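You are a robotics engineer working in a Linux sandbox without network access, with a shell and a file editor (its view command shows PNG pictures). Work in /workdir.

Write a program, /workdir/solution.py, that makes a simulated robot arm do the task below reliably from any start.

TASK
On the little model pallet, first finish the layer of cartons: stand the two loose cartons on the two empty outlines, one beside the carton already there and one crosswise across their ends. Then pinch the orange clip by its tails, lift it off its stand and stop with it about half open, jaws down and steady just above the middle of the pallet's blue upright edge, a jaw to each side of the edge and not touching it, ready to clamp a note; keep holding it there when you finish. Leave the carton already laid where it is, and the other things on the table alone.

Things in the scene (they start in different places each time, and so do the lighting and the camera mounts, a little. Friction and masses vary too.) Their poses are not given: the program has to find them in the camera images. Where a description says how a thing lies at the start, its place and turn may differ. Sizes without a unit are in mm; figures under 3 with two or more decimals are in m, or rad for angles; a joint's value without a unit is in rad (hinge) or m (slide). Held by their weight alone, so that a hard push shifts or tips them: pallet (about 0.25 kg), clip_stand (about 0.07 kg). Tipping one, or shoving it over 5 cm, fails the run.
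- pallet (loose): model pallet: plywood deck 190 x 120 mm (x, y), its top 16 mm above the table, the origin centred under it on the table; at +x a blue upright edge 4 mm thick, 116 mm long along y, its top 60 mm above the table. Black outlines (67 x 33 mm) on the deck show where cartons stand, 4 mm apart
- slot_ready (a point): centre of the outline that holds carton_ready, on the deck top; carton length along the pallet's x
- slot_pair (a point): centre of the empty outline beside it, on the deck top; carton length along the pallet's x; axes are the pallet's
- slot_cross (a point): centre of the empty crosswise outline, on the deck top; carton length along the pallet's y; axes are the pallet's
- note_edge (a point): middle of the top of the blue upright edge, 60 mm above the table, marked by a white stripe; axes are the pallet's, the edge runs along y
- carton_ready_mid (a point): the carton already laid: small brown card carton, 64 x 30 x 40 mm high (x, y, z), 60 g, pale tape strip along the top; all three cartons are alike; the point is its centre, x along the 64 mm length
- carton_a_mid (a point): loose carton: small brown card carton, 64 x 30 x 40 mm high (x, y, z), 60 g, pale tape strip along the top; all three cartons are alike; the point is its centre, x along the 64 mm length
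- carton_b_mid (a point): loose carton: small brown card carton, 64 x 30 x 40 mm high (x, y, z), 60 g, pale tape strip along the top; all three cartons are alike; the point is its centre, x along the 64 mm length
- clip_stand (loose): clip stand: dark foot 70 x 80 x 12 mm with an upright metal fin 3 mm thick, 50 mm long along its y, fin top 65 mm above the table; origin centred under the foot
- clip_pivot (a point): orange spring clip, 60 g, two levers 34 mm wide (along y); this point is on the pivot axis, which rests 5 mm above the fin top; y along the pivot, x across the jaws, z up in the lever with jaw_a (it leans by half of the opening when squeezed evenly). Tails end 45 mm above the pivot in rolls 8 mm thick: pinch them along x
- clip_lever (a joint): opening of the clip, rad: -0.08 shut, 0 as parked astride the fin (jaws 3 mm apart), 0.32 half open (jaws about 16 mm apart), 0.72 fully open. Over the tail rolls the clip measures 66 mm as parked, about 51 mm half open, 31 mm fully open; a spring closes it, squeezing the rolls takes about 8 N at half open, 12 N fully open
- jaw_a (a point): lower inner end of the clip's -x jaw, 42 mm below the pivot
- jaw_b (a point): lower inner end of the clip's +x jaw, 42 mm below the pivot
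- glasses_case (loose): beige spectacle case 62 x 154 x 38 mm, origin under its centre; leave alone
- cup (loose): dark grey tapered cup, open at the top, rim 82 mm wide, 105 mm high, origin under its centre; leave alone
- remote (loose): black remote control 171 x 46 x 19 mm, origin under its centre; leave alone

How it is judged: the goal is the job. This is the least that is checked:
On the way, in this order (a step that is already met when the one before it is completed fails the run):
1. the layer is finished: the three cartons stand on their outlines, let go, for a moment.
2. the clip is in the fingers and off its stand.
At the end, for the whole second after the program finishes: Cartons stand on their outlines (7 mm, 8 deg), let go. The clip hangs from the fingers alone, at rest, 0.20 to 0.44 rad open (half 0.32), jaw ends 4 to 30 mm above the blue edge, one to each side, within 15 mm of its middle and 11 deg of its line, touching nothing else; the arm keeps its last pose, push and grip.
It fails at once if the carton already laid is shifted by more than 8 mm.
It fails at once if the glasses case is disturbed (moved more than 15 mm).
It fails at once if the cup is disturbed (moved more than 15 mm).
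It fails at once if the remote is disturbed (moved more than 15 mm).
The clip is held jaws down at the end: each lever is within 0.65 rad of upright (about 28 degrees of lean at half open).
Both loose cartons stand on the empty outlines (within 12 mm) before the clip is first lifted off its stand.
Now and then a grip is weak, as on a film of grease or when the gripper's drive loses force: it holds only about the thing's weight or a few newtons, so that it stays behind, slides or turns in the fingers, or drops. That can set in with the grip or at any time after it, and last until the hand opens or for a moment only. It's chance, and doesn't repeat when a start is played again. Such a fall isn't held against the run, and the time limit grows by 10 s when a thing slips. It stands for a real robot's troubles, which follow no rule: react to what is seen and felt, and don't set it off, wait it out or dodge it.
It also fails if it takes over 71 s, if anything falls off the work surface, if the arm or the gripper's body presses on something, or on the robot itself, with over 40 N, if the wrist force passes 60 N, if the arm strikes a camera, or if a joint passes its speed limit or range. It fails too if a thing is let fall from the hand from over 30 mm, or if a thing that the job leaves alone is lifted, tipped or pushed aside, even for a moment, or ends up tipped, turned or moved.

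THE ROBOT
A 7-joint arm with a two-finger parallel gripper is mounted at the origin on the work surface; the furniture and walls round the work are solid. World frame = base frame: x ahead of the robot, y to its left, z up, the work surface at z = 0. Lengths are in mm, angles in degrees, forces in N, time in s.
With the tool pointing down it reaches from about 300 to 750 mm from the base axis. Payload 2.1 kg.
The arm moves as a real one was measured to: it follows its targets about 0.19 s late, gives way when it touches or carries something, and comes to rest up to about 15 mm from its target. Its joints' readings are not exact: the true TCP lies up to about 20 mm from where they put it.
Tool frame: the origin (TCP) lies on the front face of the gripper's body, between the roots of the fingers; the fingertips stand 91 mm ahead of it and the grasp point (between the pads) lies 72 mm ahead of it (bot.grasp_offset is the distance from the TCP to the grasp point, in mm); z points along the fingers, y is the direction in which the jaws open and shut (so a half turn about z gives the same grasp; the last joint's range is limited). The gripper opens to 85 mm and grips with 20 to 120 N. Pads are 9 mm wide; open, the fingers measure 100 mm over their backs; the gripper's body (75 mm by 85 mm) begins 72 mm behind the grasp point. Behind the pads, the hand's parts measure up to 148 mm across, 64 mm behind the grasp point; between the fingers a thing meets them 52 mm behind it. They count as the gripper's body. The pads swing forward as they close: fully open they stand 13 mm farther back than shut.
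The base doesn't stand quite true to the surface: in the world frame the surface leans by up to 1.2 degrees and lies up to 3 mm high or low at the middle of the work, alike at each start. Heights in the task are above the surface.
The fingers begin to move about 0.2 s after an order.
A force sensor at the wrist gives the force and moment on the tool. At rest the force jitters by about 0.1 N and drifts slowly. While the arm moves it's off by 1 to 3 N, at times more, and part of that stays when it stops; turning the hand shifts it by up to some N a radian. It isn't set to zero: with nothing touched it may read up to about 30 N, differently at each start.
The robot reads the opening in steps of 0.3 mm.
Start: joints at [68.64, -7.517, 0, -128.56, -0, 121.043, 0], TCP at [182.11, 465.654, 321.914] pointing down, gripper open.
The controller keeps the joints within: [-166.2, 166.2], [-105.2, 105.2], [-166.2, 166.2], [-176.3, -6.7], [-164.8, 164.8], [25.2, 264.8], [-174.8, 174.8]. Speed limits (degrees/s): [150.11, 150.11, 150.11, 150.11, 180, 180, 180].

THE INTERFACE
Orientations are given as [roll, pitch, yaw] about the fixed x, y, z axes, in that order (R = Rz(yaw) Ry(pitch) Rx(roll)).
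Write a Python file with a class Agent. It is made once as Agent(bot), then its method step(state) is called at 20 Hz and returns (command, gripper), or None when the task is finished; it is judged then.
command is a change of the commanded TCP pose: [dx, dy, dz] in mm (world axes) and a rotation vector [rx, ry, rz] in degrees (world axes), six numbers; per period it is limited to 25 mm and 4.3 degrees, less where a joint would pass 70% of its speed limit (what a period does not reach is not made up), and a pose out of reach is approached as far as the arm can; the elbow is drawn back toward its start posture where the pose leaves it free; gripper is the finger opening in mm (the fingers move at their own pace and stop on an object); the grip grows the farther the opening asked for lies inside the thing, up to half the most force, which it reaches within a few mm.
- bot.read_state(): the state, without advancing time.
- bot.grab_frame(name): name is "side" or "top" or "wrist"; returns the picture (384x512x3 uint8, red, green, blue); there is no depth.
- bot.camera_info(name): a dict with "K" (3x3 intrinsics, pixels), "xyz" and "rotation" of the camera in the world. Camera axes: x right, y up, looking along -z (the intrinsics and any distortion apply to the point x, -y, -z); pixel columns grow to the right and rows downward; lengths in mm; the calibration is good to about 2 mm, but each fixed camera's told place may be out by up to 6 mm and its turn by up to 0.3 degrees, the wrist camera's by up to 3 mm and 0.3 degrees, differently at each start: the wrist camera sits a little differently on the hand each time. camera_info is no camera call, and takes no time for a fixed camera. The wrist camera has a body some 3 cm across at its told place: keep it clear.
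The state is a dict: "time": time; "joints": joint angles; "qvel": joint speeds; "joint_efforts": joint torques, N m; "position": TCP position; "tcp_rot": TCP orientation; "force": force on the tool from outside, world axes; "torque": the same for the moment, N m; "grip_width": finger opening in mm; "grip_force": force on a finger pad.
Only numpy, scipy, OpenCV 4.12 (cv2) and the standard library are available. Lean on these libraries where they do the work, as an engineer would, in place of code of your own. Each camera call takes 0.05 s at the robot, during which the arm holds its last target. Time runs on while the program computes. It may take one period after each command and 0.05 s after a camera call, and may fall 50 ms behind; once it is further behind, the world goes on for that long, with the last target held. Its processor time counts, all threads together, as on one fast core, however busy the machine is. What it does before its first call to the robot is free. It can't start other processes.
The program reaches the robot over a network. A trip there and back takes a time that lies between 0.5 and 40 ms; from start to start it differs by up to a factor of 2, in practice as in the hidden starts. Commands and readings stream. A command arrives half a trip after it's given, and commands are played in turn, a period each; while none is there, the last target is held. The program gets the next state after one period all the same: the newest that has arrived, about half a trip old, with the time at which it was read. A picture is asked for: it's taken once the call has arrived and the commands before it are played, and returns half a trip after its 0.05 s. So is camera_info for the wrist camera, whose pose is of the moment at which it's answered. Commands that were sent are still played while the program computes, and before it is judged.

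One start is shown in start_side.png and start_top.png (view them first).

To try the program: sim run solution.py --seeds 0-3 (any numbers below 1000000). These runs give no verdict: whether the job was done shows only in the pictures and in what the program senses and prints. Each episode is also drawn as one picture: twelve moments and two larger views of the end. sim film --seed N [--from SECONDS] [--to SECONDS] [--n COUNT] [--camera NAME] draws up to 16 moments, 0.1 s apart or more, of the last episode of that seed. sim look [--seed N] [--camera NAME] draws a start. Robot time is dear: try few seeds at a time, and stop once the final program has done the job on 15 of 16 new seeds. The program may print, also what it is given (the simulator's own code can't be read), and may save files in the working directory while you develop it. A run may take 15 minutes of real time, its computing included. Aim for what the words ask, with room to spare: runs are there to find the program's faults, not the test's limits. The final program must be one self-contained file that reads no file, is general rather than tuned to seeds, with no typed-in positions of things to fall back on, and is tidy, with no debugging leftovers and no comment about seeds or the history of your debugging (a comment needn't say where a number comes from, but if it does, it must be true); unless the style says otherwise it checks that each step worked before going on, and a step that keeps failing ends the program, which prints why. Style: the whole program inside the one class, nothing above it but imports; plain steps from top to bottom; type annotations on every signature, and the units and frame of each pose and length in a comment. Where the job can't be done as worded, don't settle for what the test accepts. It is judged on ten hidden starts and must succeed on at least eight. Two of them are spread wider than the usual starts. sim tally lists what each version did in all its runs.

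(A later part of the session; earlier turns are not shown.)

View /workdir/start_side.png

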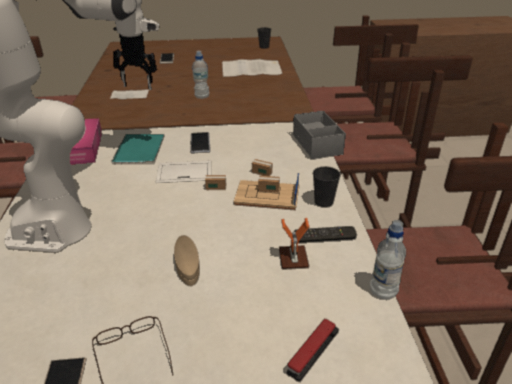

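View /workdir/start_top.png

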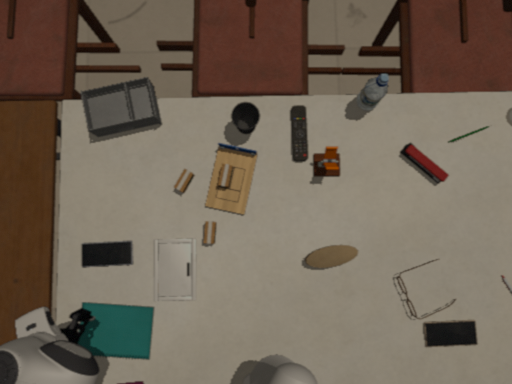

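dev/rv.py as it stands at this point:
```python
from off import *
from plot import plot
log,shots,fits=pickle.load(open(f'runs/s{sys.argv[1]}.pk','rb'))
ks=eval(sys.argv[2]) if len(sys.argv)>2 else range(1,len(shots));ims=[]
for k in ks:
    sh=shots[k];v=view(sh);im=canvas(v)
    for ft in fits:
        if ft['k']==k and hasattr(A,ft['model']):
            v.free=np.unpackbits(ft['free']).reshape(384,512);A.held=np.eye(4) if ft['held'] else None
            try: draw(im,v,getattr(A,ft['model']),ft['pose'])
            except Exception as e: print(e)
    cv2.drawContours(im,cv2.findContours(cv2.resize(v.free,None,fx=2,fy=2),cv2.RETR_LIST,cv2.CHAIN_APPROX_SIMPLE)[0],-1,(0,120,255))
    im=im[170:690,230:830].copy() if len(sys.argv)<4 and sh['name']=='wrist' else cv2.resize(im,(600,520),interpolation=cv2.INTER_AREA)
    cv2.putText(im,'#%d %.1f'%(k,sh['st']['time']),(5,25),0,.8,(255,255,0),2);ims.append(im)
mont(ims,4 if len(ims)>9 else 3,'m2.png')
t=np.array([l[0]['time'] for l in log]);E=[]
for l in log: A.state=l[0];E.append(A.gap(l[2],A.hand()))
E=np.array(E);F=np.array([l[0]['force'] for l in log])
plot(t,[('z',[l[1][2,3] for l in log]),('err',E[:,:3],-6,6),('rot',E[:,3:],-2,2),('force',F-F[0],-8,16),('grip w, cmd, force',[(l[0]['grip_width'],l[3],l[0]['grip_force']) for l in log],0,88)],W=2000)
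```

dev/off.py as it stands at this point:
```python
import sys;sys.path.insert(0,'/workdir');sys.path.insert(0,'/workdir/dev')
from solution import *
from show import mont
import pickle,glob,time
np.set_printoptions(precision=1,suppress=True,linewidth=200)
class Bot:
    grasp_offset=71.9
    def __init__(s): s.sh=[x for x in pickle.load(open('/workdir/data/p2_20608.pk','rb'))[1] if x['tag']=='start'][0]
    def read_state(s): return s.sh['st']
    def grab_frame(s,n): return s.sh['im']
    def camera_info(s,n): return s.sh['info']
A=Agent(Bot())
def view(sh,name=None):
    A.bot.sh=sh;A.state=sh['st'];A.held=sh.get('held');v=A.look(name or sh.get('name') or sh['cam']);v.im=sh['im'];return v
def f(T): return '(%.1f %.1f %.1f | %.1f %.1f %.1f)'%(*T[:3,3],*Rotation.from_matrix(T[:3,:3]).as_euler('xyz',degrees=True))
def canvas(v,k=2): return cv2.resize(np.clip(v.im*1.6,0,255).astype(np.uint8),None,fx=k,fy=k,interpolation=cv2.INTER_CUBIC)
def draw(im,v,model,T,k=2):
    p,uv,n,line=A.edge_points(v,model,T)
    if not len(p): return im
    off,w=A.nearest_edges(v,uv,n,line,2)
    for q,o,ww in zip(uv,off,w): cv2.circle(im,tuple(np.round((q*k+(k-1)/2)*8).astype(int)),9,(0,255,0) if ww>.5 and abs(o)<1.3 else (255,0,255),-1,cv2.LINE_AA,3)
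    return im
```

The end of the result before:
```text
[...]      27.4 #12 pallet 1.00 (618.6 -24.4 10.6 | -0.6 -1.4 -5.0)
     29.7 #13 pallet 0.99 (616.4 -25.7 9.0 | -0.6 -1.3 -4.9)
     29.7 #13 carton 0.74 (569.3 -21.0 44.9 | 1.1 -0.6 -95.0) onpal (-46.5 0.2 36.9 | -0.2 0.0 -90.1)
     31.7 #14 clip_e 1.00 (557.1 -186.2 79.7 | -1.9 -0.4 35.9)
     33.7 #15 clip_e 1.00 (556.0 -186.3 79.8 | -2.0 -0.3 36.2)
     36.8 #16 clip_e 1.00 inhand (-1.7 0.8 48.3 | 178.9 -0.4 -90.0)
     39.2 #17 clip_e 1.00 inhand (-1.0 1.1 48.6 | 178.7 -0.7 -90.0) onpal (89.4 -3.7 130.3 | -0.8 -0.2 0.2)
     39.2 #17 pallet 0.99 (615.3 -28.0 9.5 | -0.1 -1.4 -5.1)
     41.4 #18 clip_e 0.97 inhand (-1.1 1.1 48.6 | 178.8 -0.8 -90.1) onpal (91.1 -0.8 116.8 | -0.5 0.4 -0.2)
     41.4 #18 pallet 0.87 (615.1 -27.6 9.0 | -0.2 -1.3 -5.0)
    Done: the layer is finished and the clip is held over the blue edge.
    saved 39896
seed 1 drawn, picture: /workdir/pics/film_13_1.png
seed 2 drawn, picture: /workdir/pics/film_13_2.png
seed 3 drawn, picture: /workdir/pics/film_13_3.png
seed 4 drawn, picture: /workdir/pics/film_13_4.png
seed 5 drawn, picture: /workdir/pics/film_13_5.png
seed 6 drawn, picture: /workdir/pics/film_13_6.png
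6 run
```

```bash
cd /workdir; python3 dev/rv.py 3 "[5,6,7,11,12,13]"; cp m2.png a.png;  python3 dev/rv.py 4 "[3,4,6,7,8,9]"; cp m2.png b.png; cp m.png c.png; python3 dev/rv.py 2 "[4,13,14]"; python3 -c "
import cv2,numpy as np
cv2.imwrite('a.png',np.vstack([cv2.imread(f) for f in ('a.png','b.png','m2.png')]))
cv2.imwrite('c.png',np.vstack([cv2.imread('c.png')[np.r_[0:260,780:1300]],cv2.imread('m.png')[np.r_[0:260,780:1300]]]))"
```

View /workdir/a.png

View /workdir/c.png

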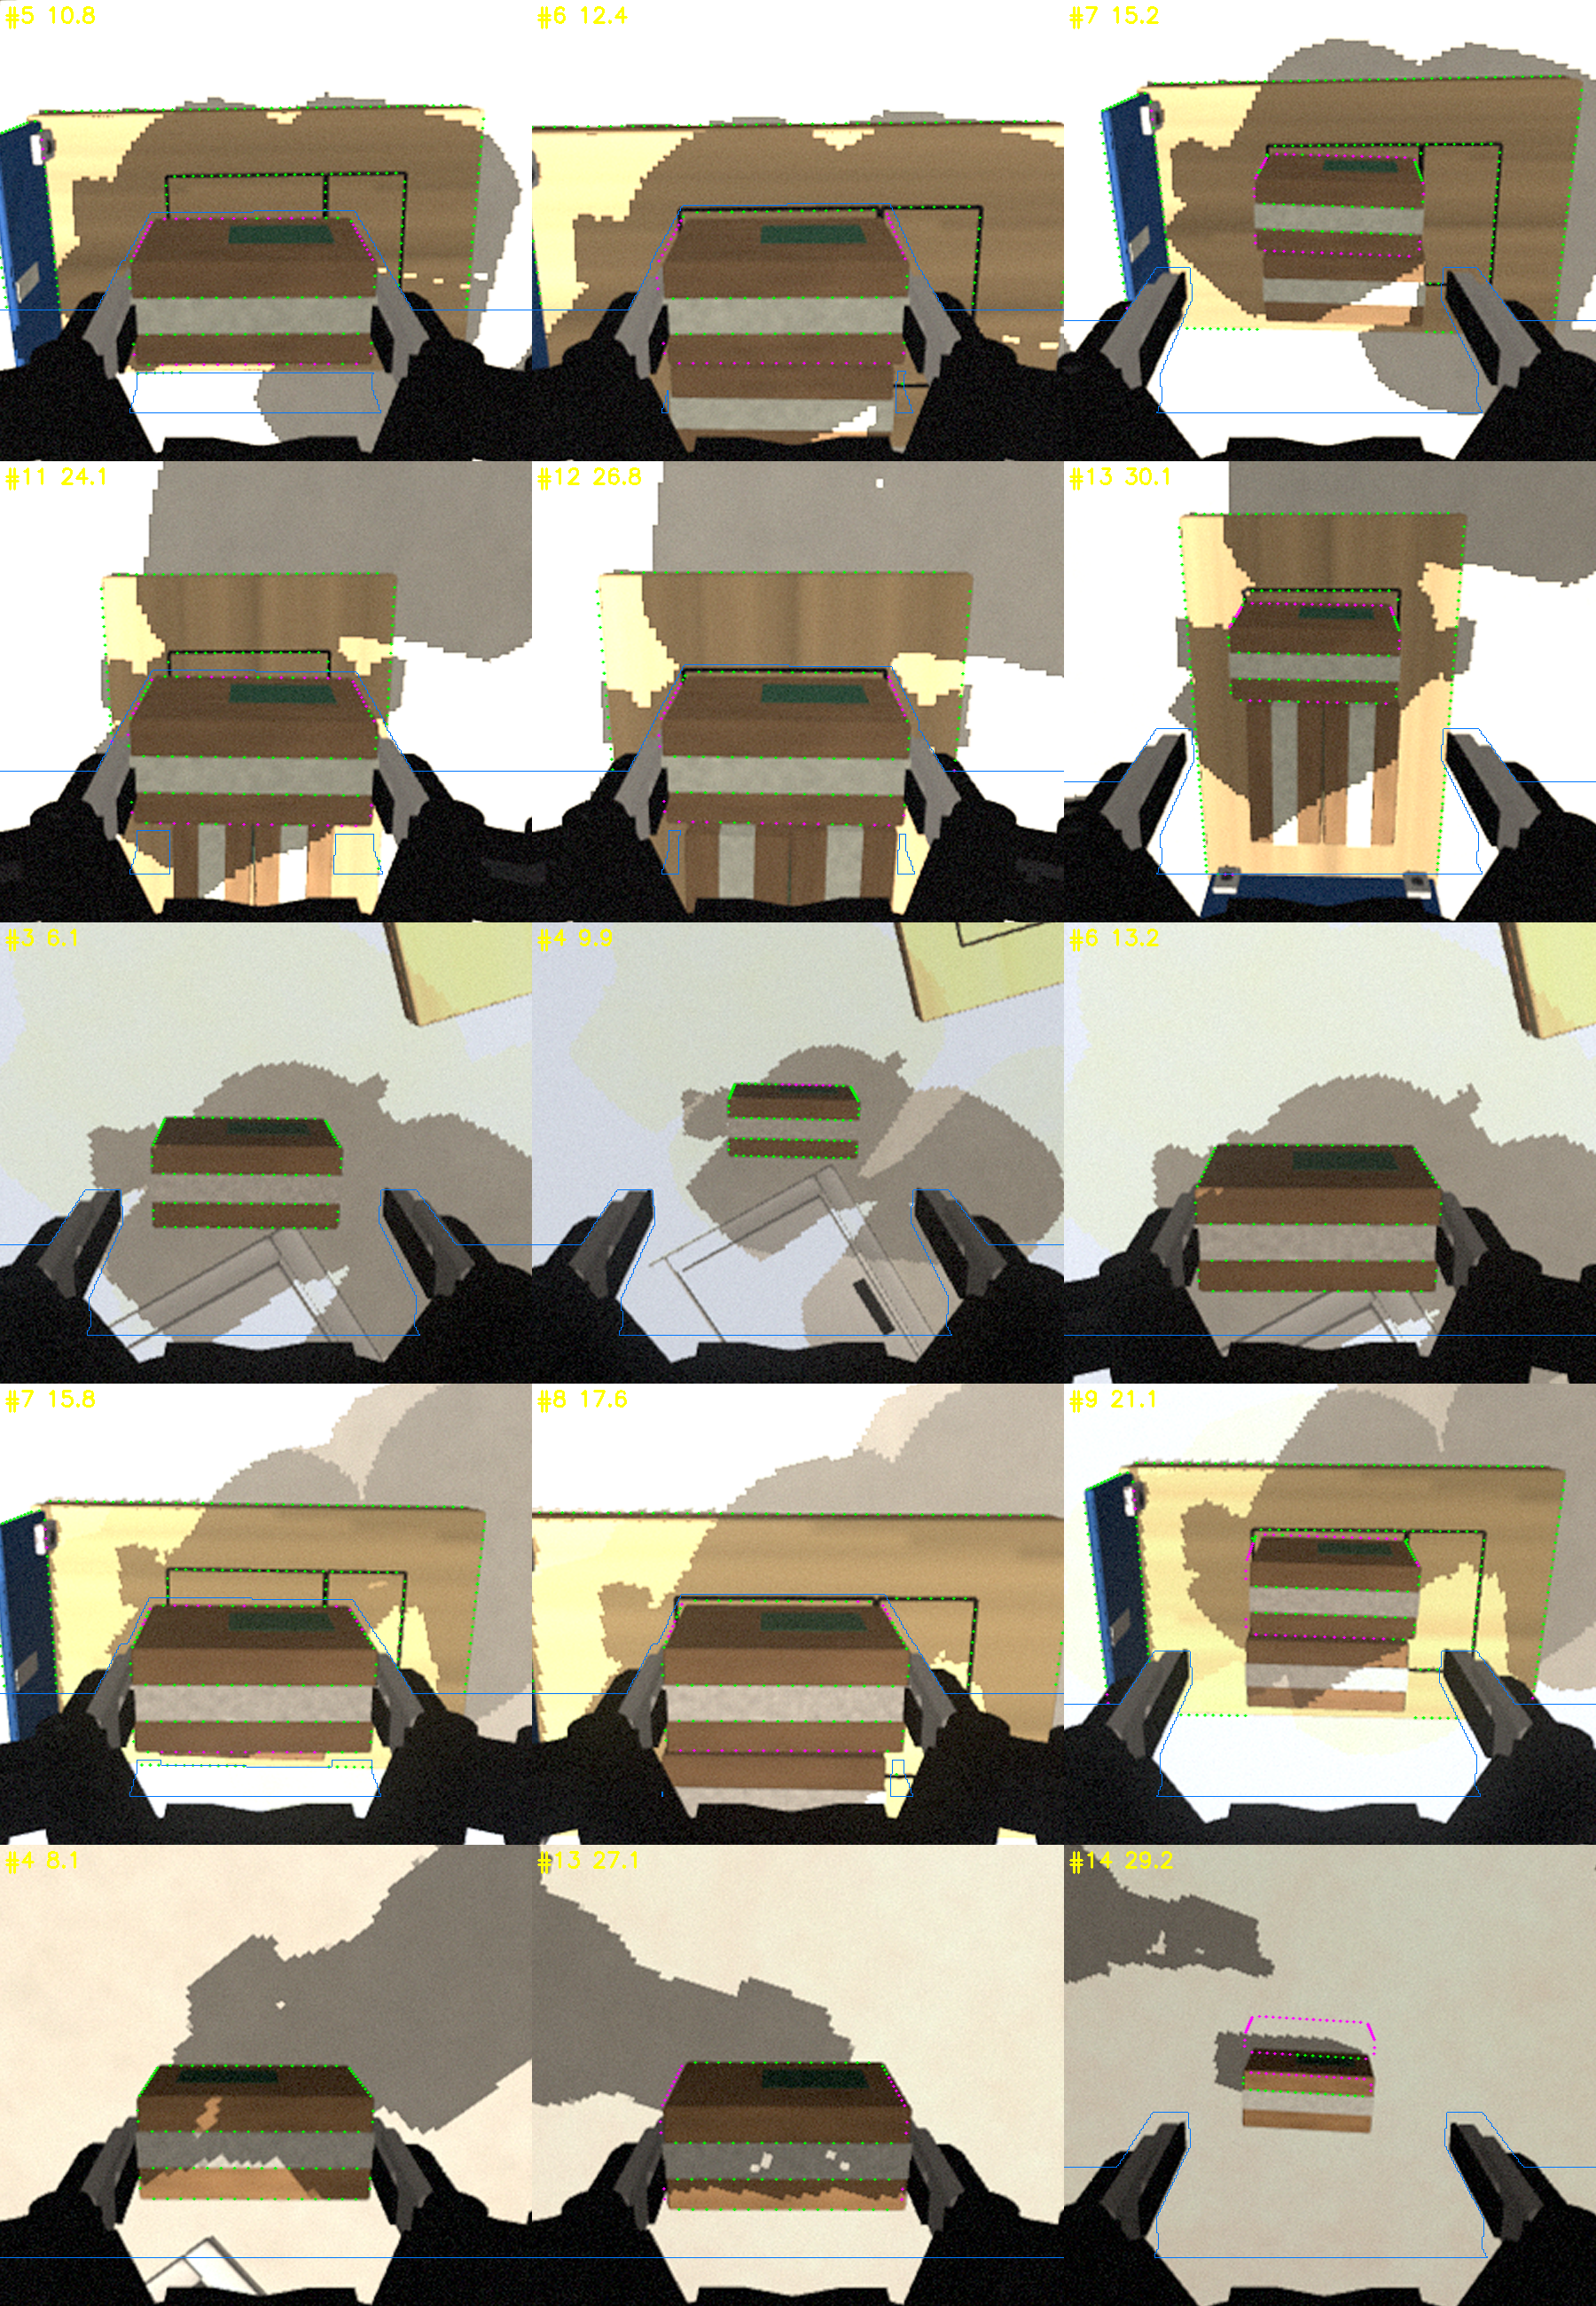

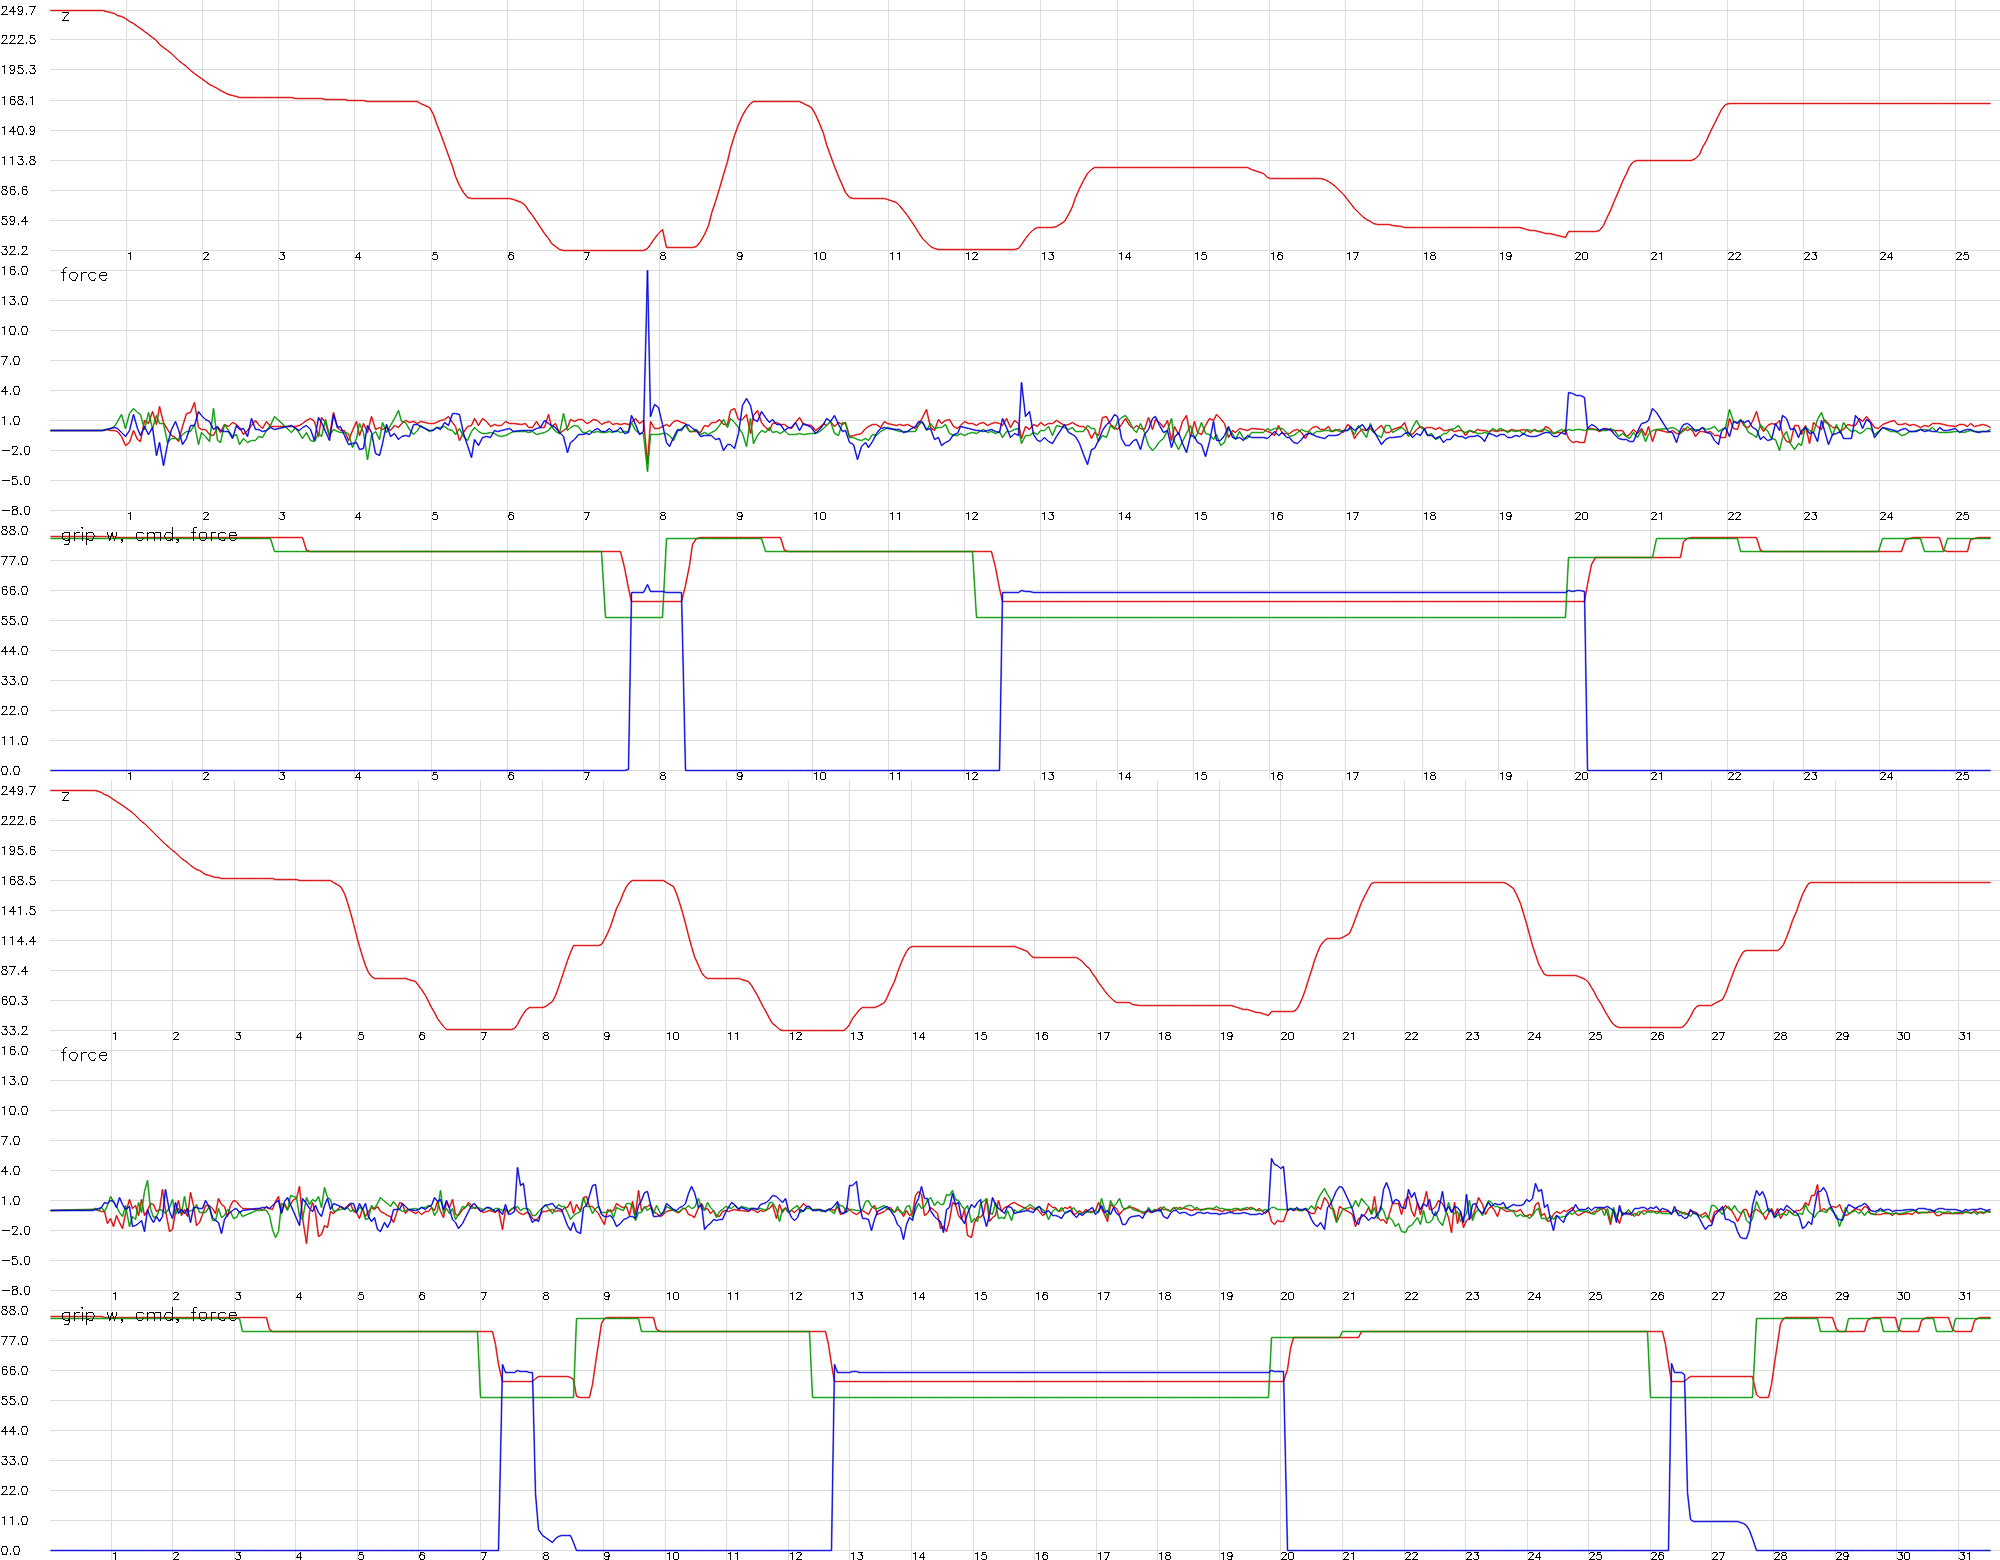

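```bash
cd /workdir; cat > dev/a3.py <<'E'
from off import *
ims=[]
for s,k in ((3,6),(3,13),(4,8),(4,9),(5,6),(2,14),(6,13)):
    im=pickle.load(open(f'runs/s{s}.pk','rb'))[1][k]['im'];c=im[140:320,150:360]
    L=np.log(cv2.GaussianBlur(c.astype(np.float32),(0,0),.7)+1);L=cv2.GaussianBlur(L,(0,0),.6)
    gr=lambda v:cv2.cvtColor(np.clip(v,0,255).astype(np.uint8),cv2.COLOR_GRAY2BGR)
    r,g,b=cv2.split(L)
    for q in (np.clip(c*1.6,0,255).astype(np.uint8),gr((2*r-g-b)*100+30),gr((r-g)*350+30),gr((g-b)*250+30),gr((g-2.5)*100)): ims.append(cv2.resize(q,None,fx=1.7,fy=1.7))
mont(ims,5)
E
python3 dev/a3.py
```

View /workdir/m.png

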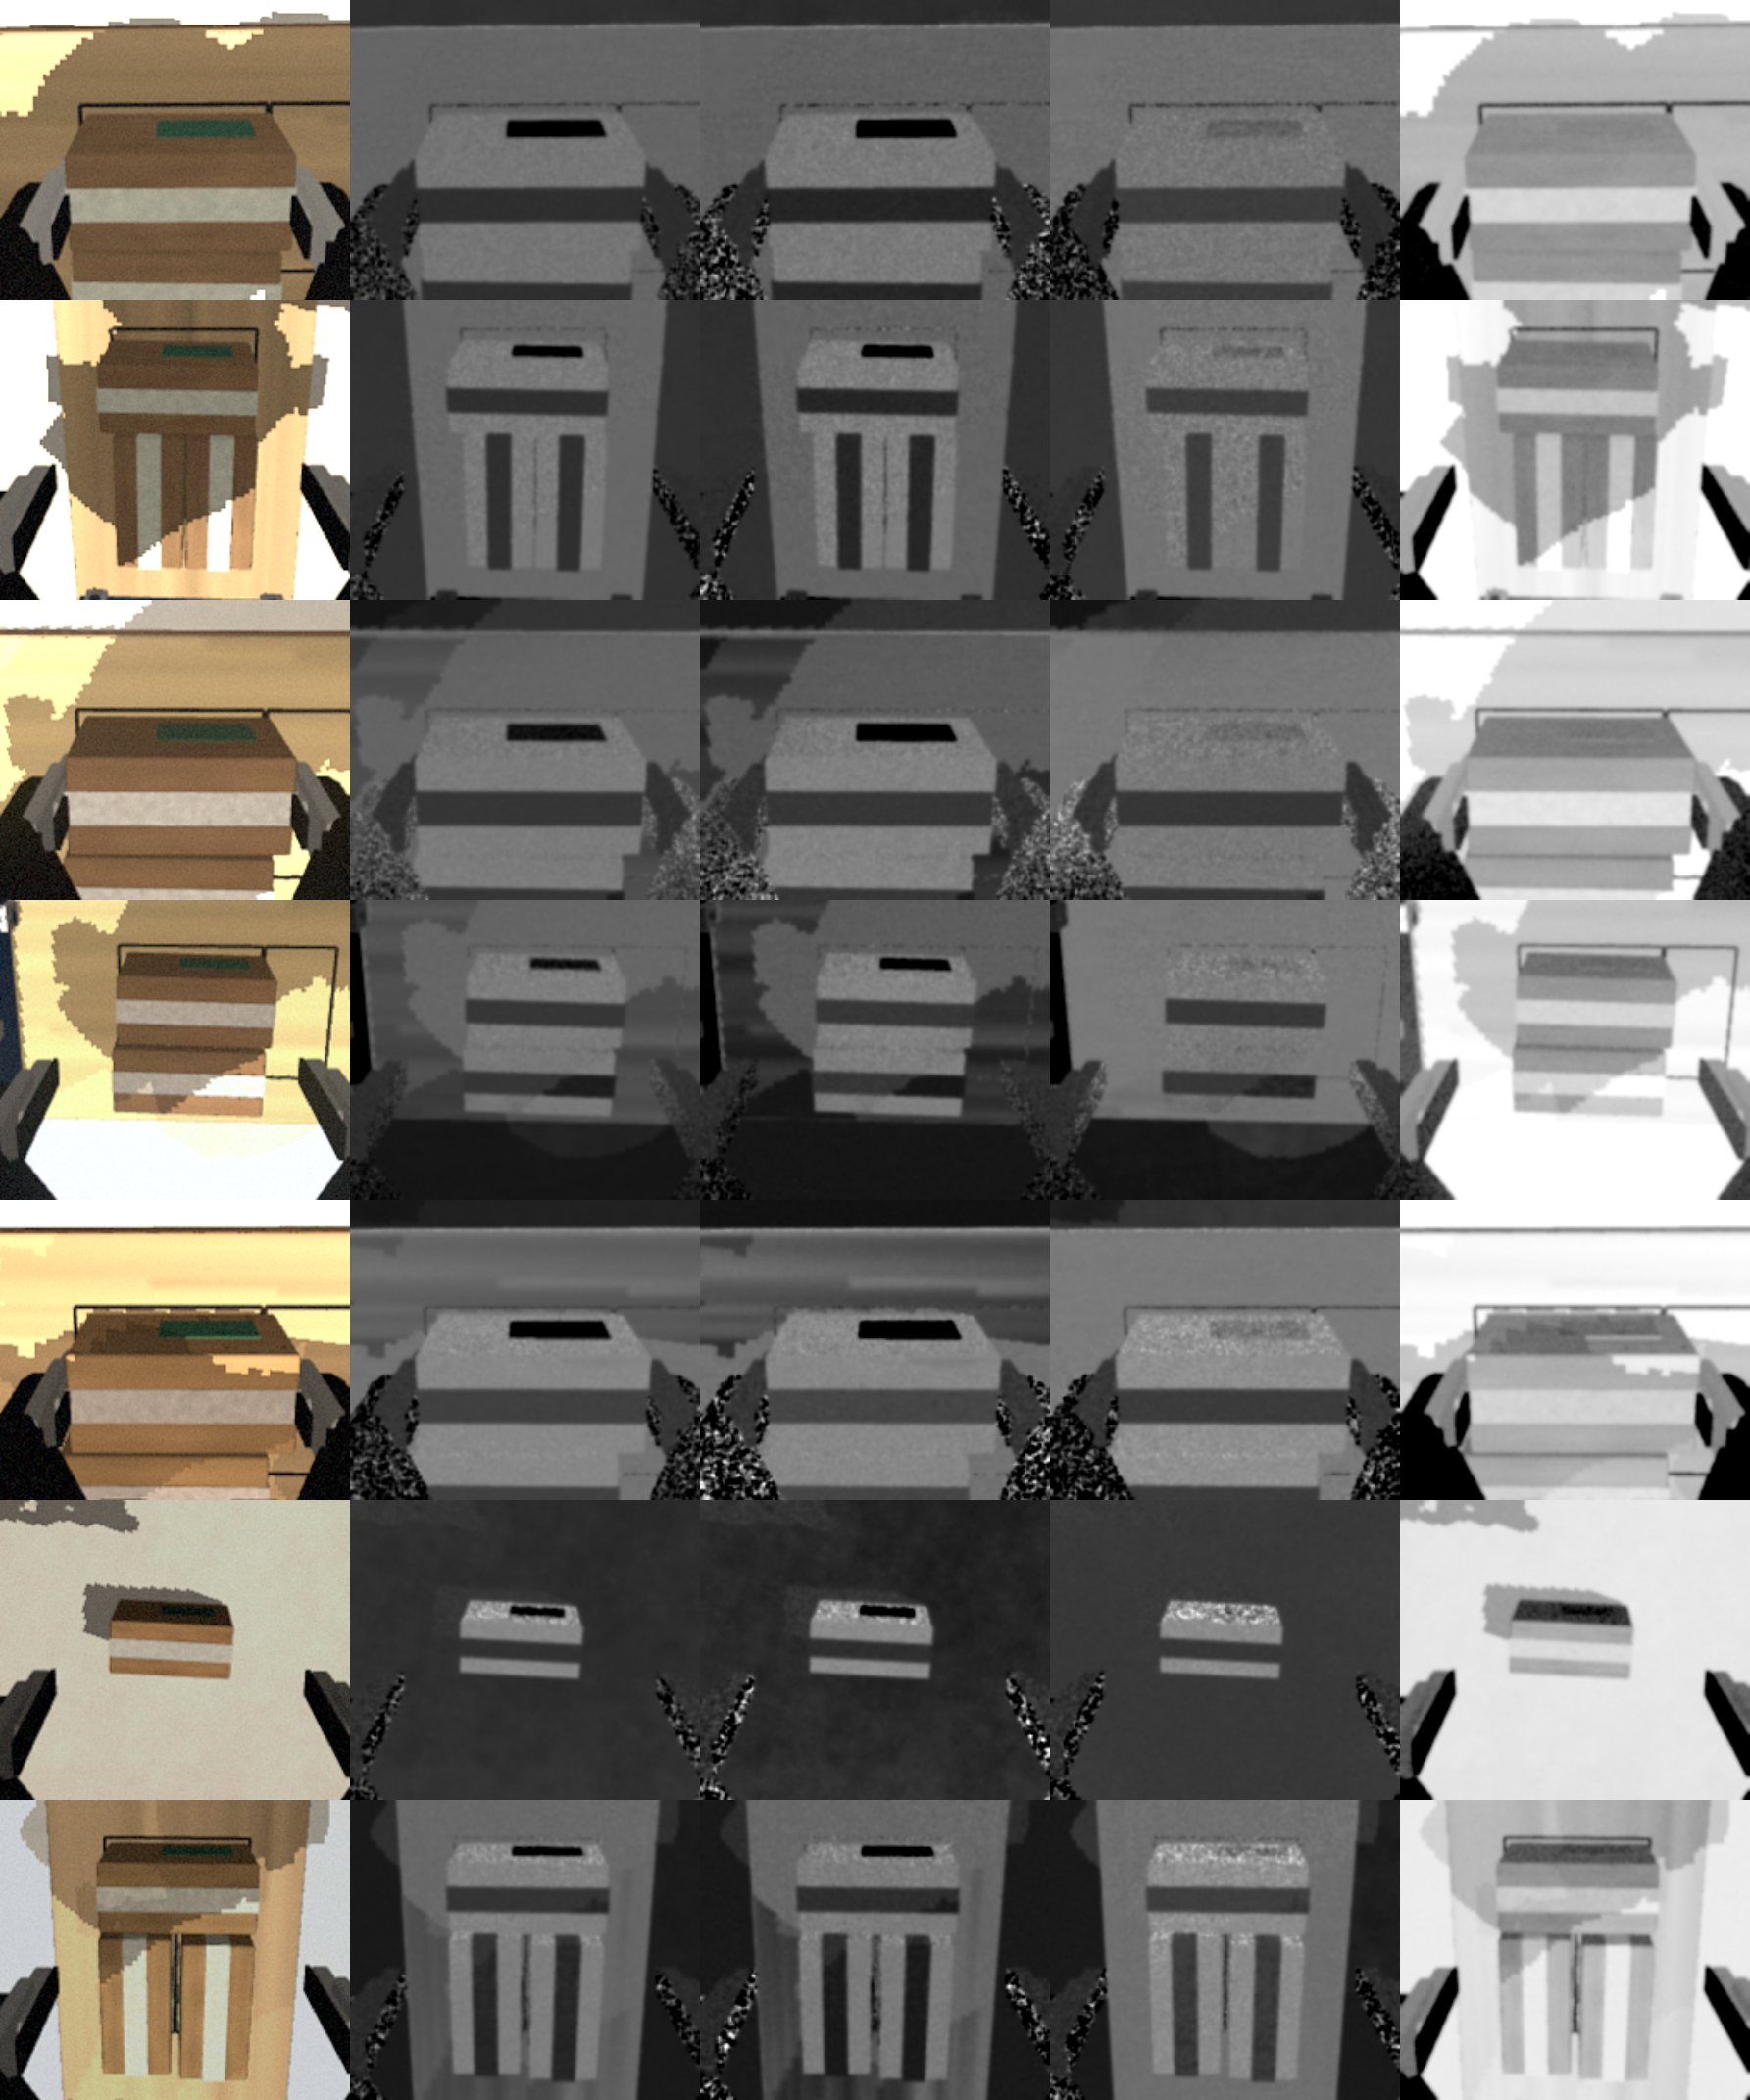

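```bash
cd /workdir; cat > dev/a4.py <<'E'
from off import *
ims=[]
for s,k in ((0,4),(0,10),(1,4),(1,10),(3,4),(3,10),(5,4),(6,4),(6,10)):
    log,shots,fits=pickle.load(open(f'runs/s{s}.pk','rb'));v=view(shots[k]);T=[q for q in fits if q['k']==k][0]['pose']
    sd=np.sign(A.apply(np.linalg.inv(T),v.eye)[1])
    X,Z=np.meshgrid(np.arange(-36,36,.125),np.arange(24,-24,-.125));P=np.dstack([X,X*0+14.7*sd,Z])
    uv=A.project(v,A.apply(T,P));im=A.sample(v.im,uv);L=np.log(cv2.GaussianBlur(A.sample(v.im.astype(np.float32),uv),(0,0),3)+1);w=L[...,0]-L[...,1]
    m=((w<-.05)&(abs(X)<30)&(abs(Z)<18)).astype(np.uint8);n,lab,st,_=cv2.connectedComponentsWithStats(m);x,y,ww,h,_=st[1+st[1:,4].argmax()]
    print(s,k,sd,X[0,x],X[0,x+ww],Z[y,0],Z[y+h,0]);ims.append(np.clip(im*2.5,0,255).astype(np.uint8))
mont(ims,3)
E
python3 dev/a4.py
```

View /workdir/m.png

```text
0 4 -1.0 -7.125 23.5 4.25 -11.75
0 10 1.0 -23.375 7.25 4.375 -11.75
1 4 1.0 -6.875 23.375 4.0 -11.375
1 10 -1.0 -5.125 25.25 4.5 -11.375
3 4 1.0 -7.0 23.75 4.625 -12.25
3 10 1.0 -6.625 24.125 4.5 -12.25
5 4 1.0 -7.125 23.75 4.625 -12.375
6 4 -1.0 -7.375 23.875 5.25 -12.875
6 10 1.0 -5.75 25.125 5.0 -12.75
```

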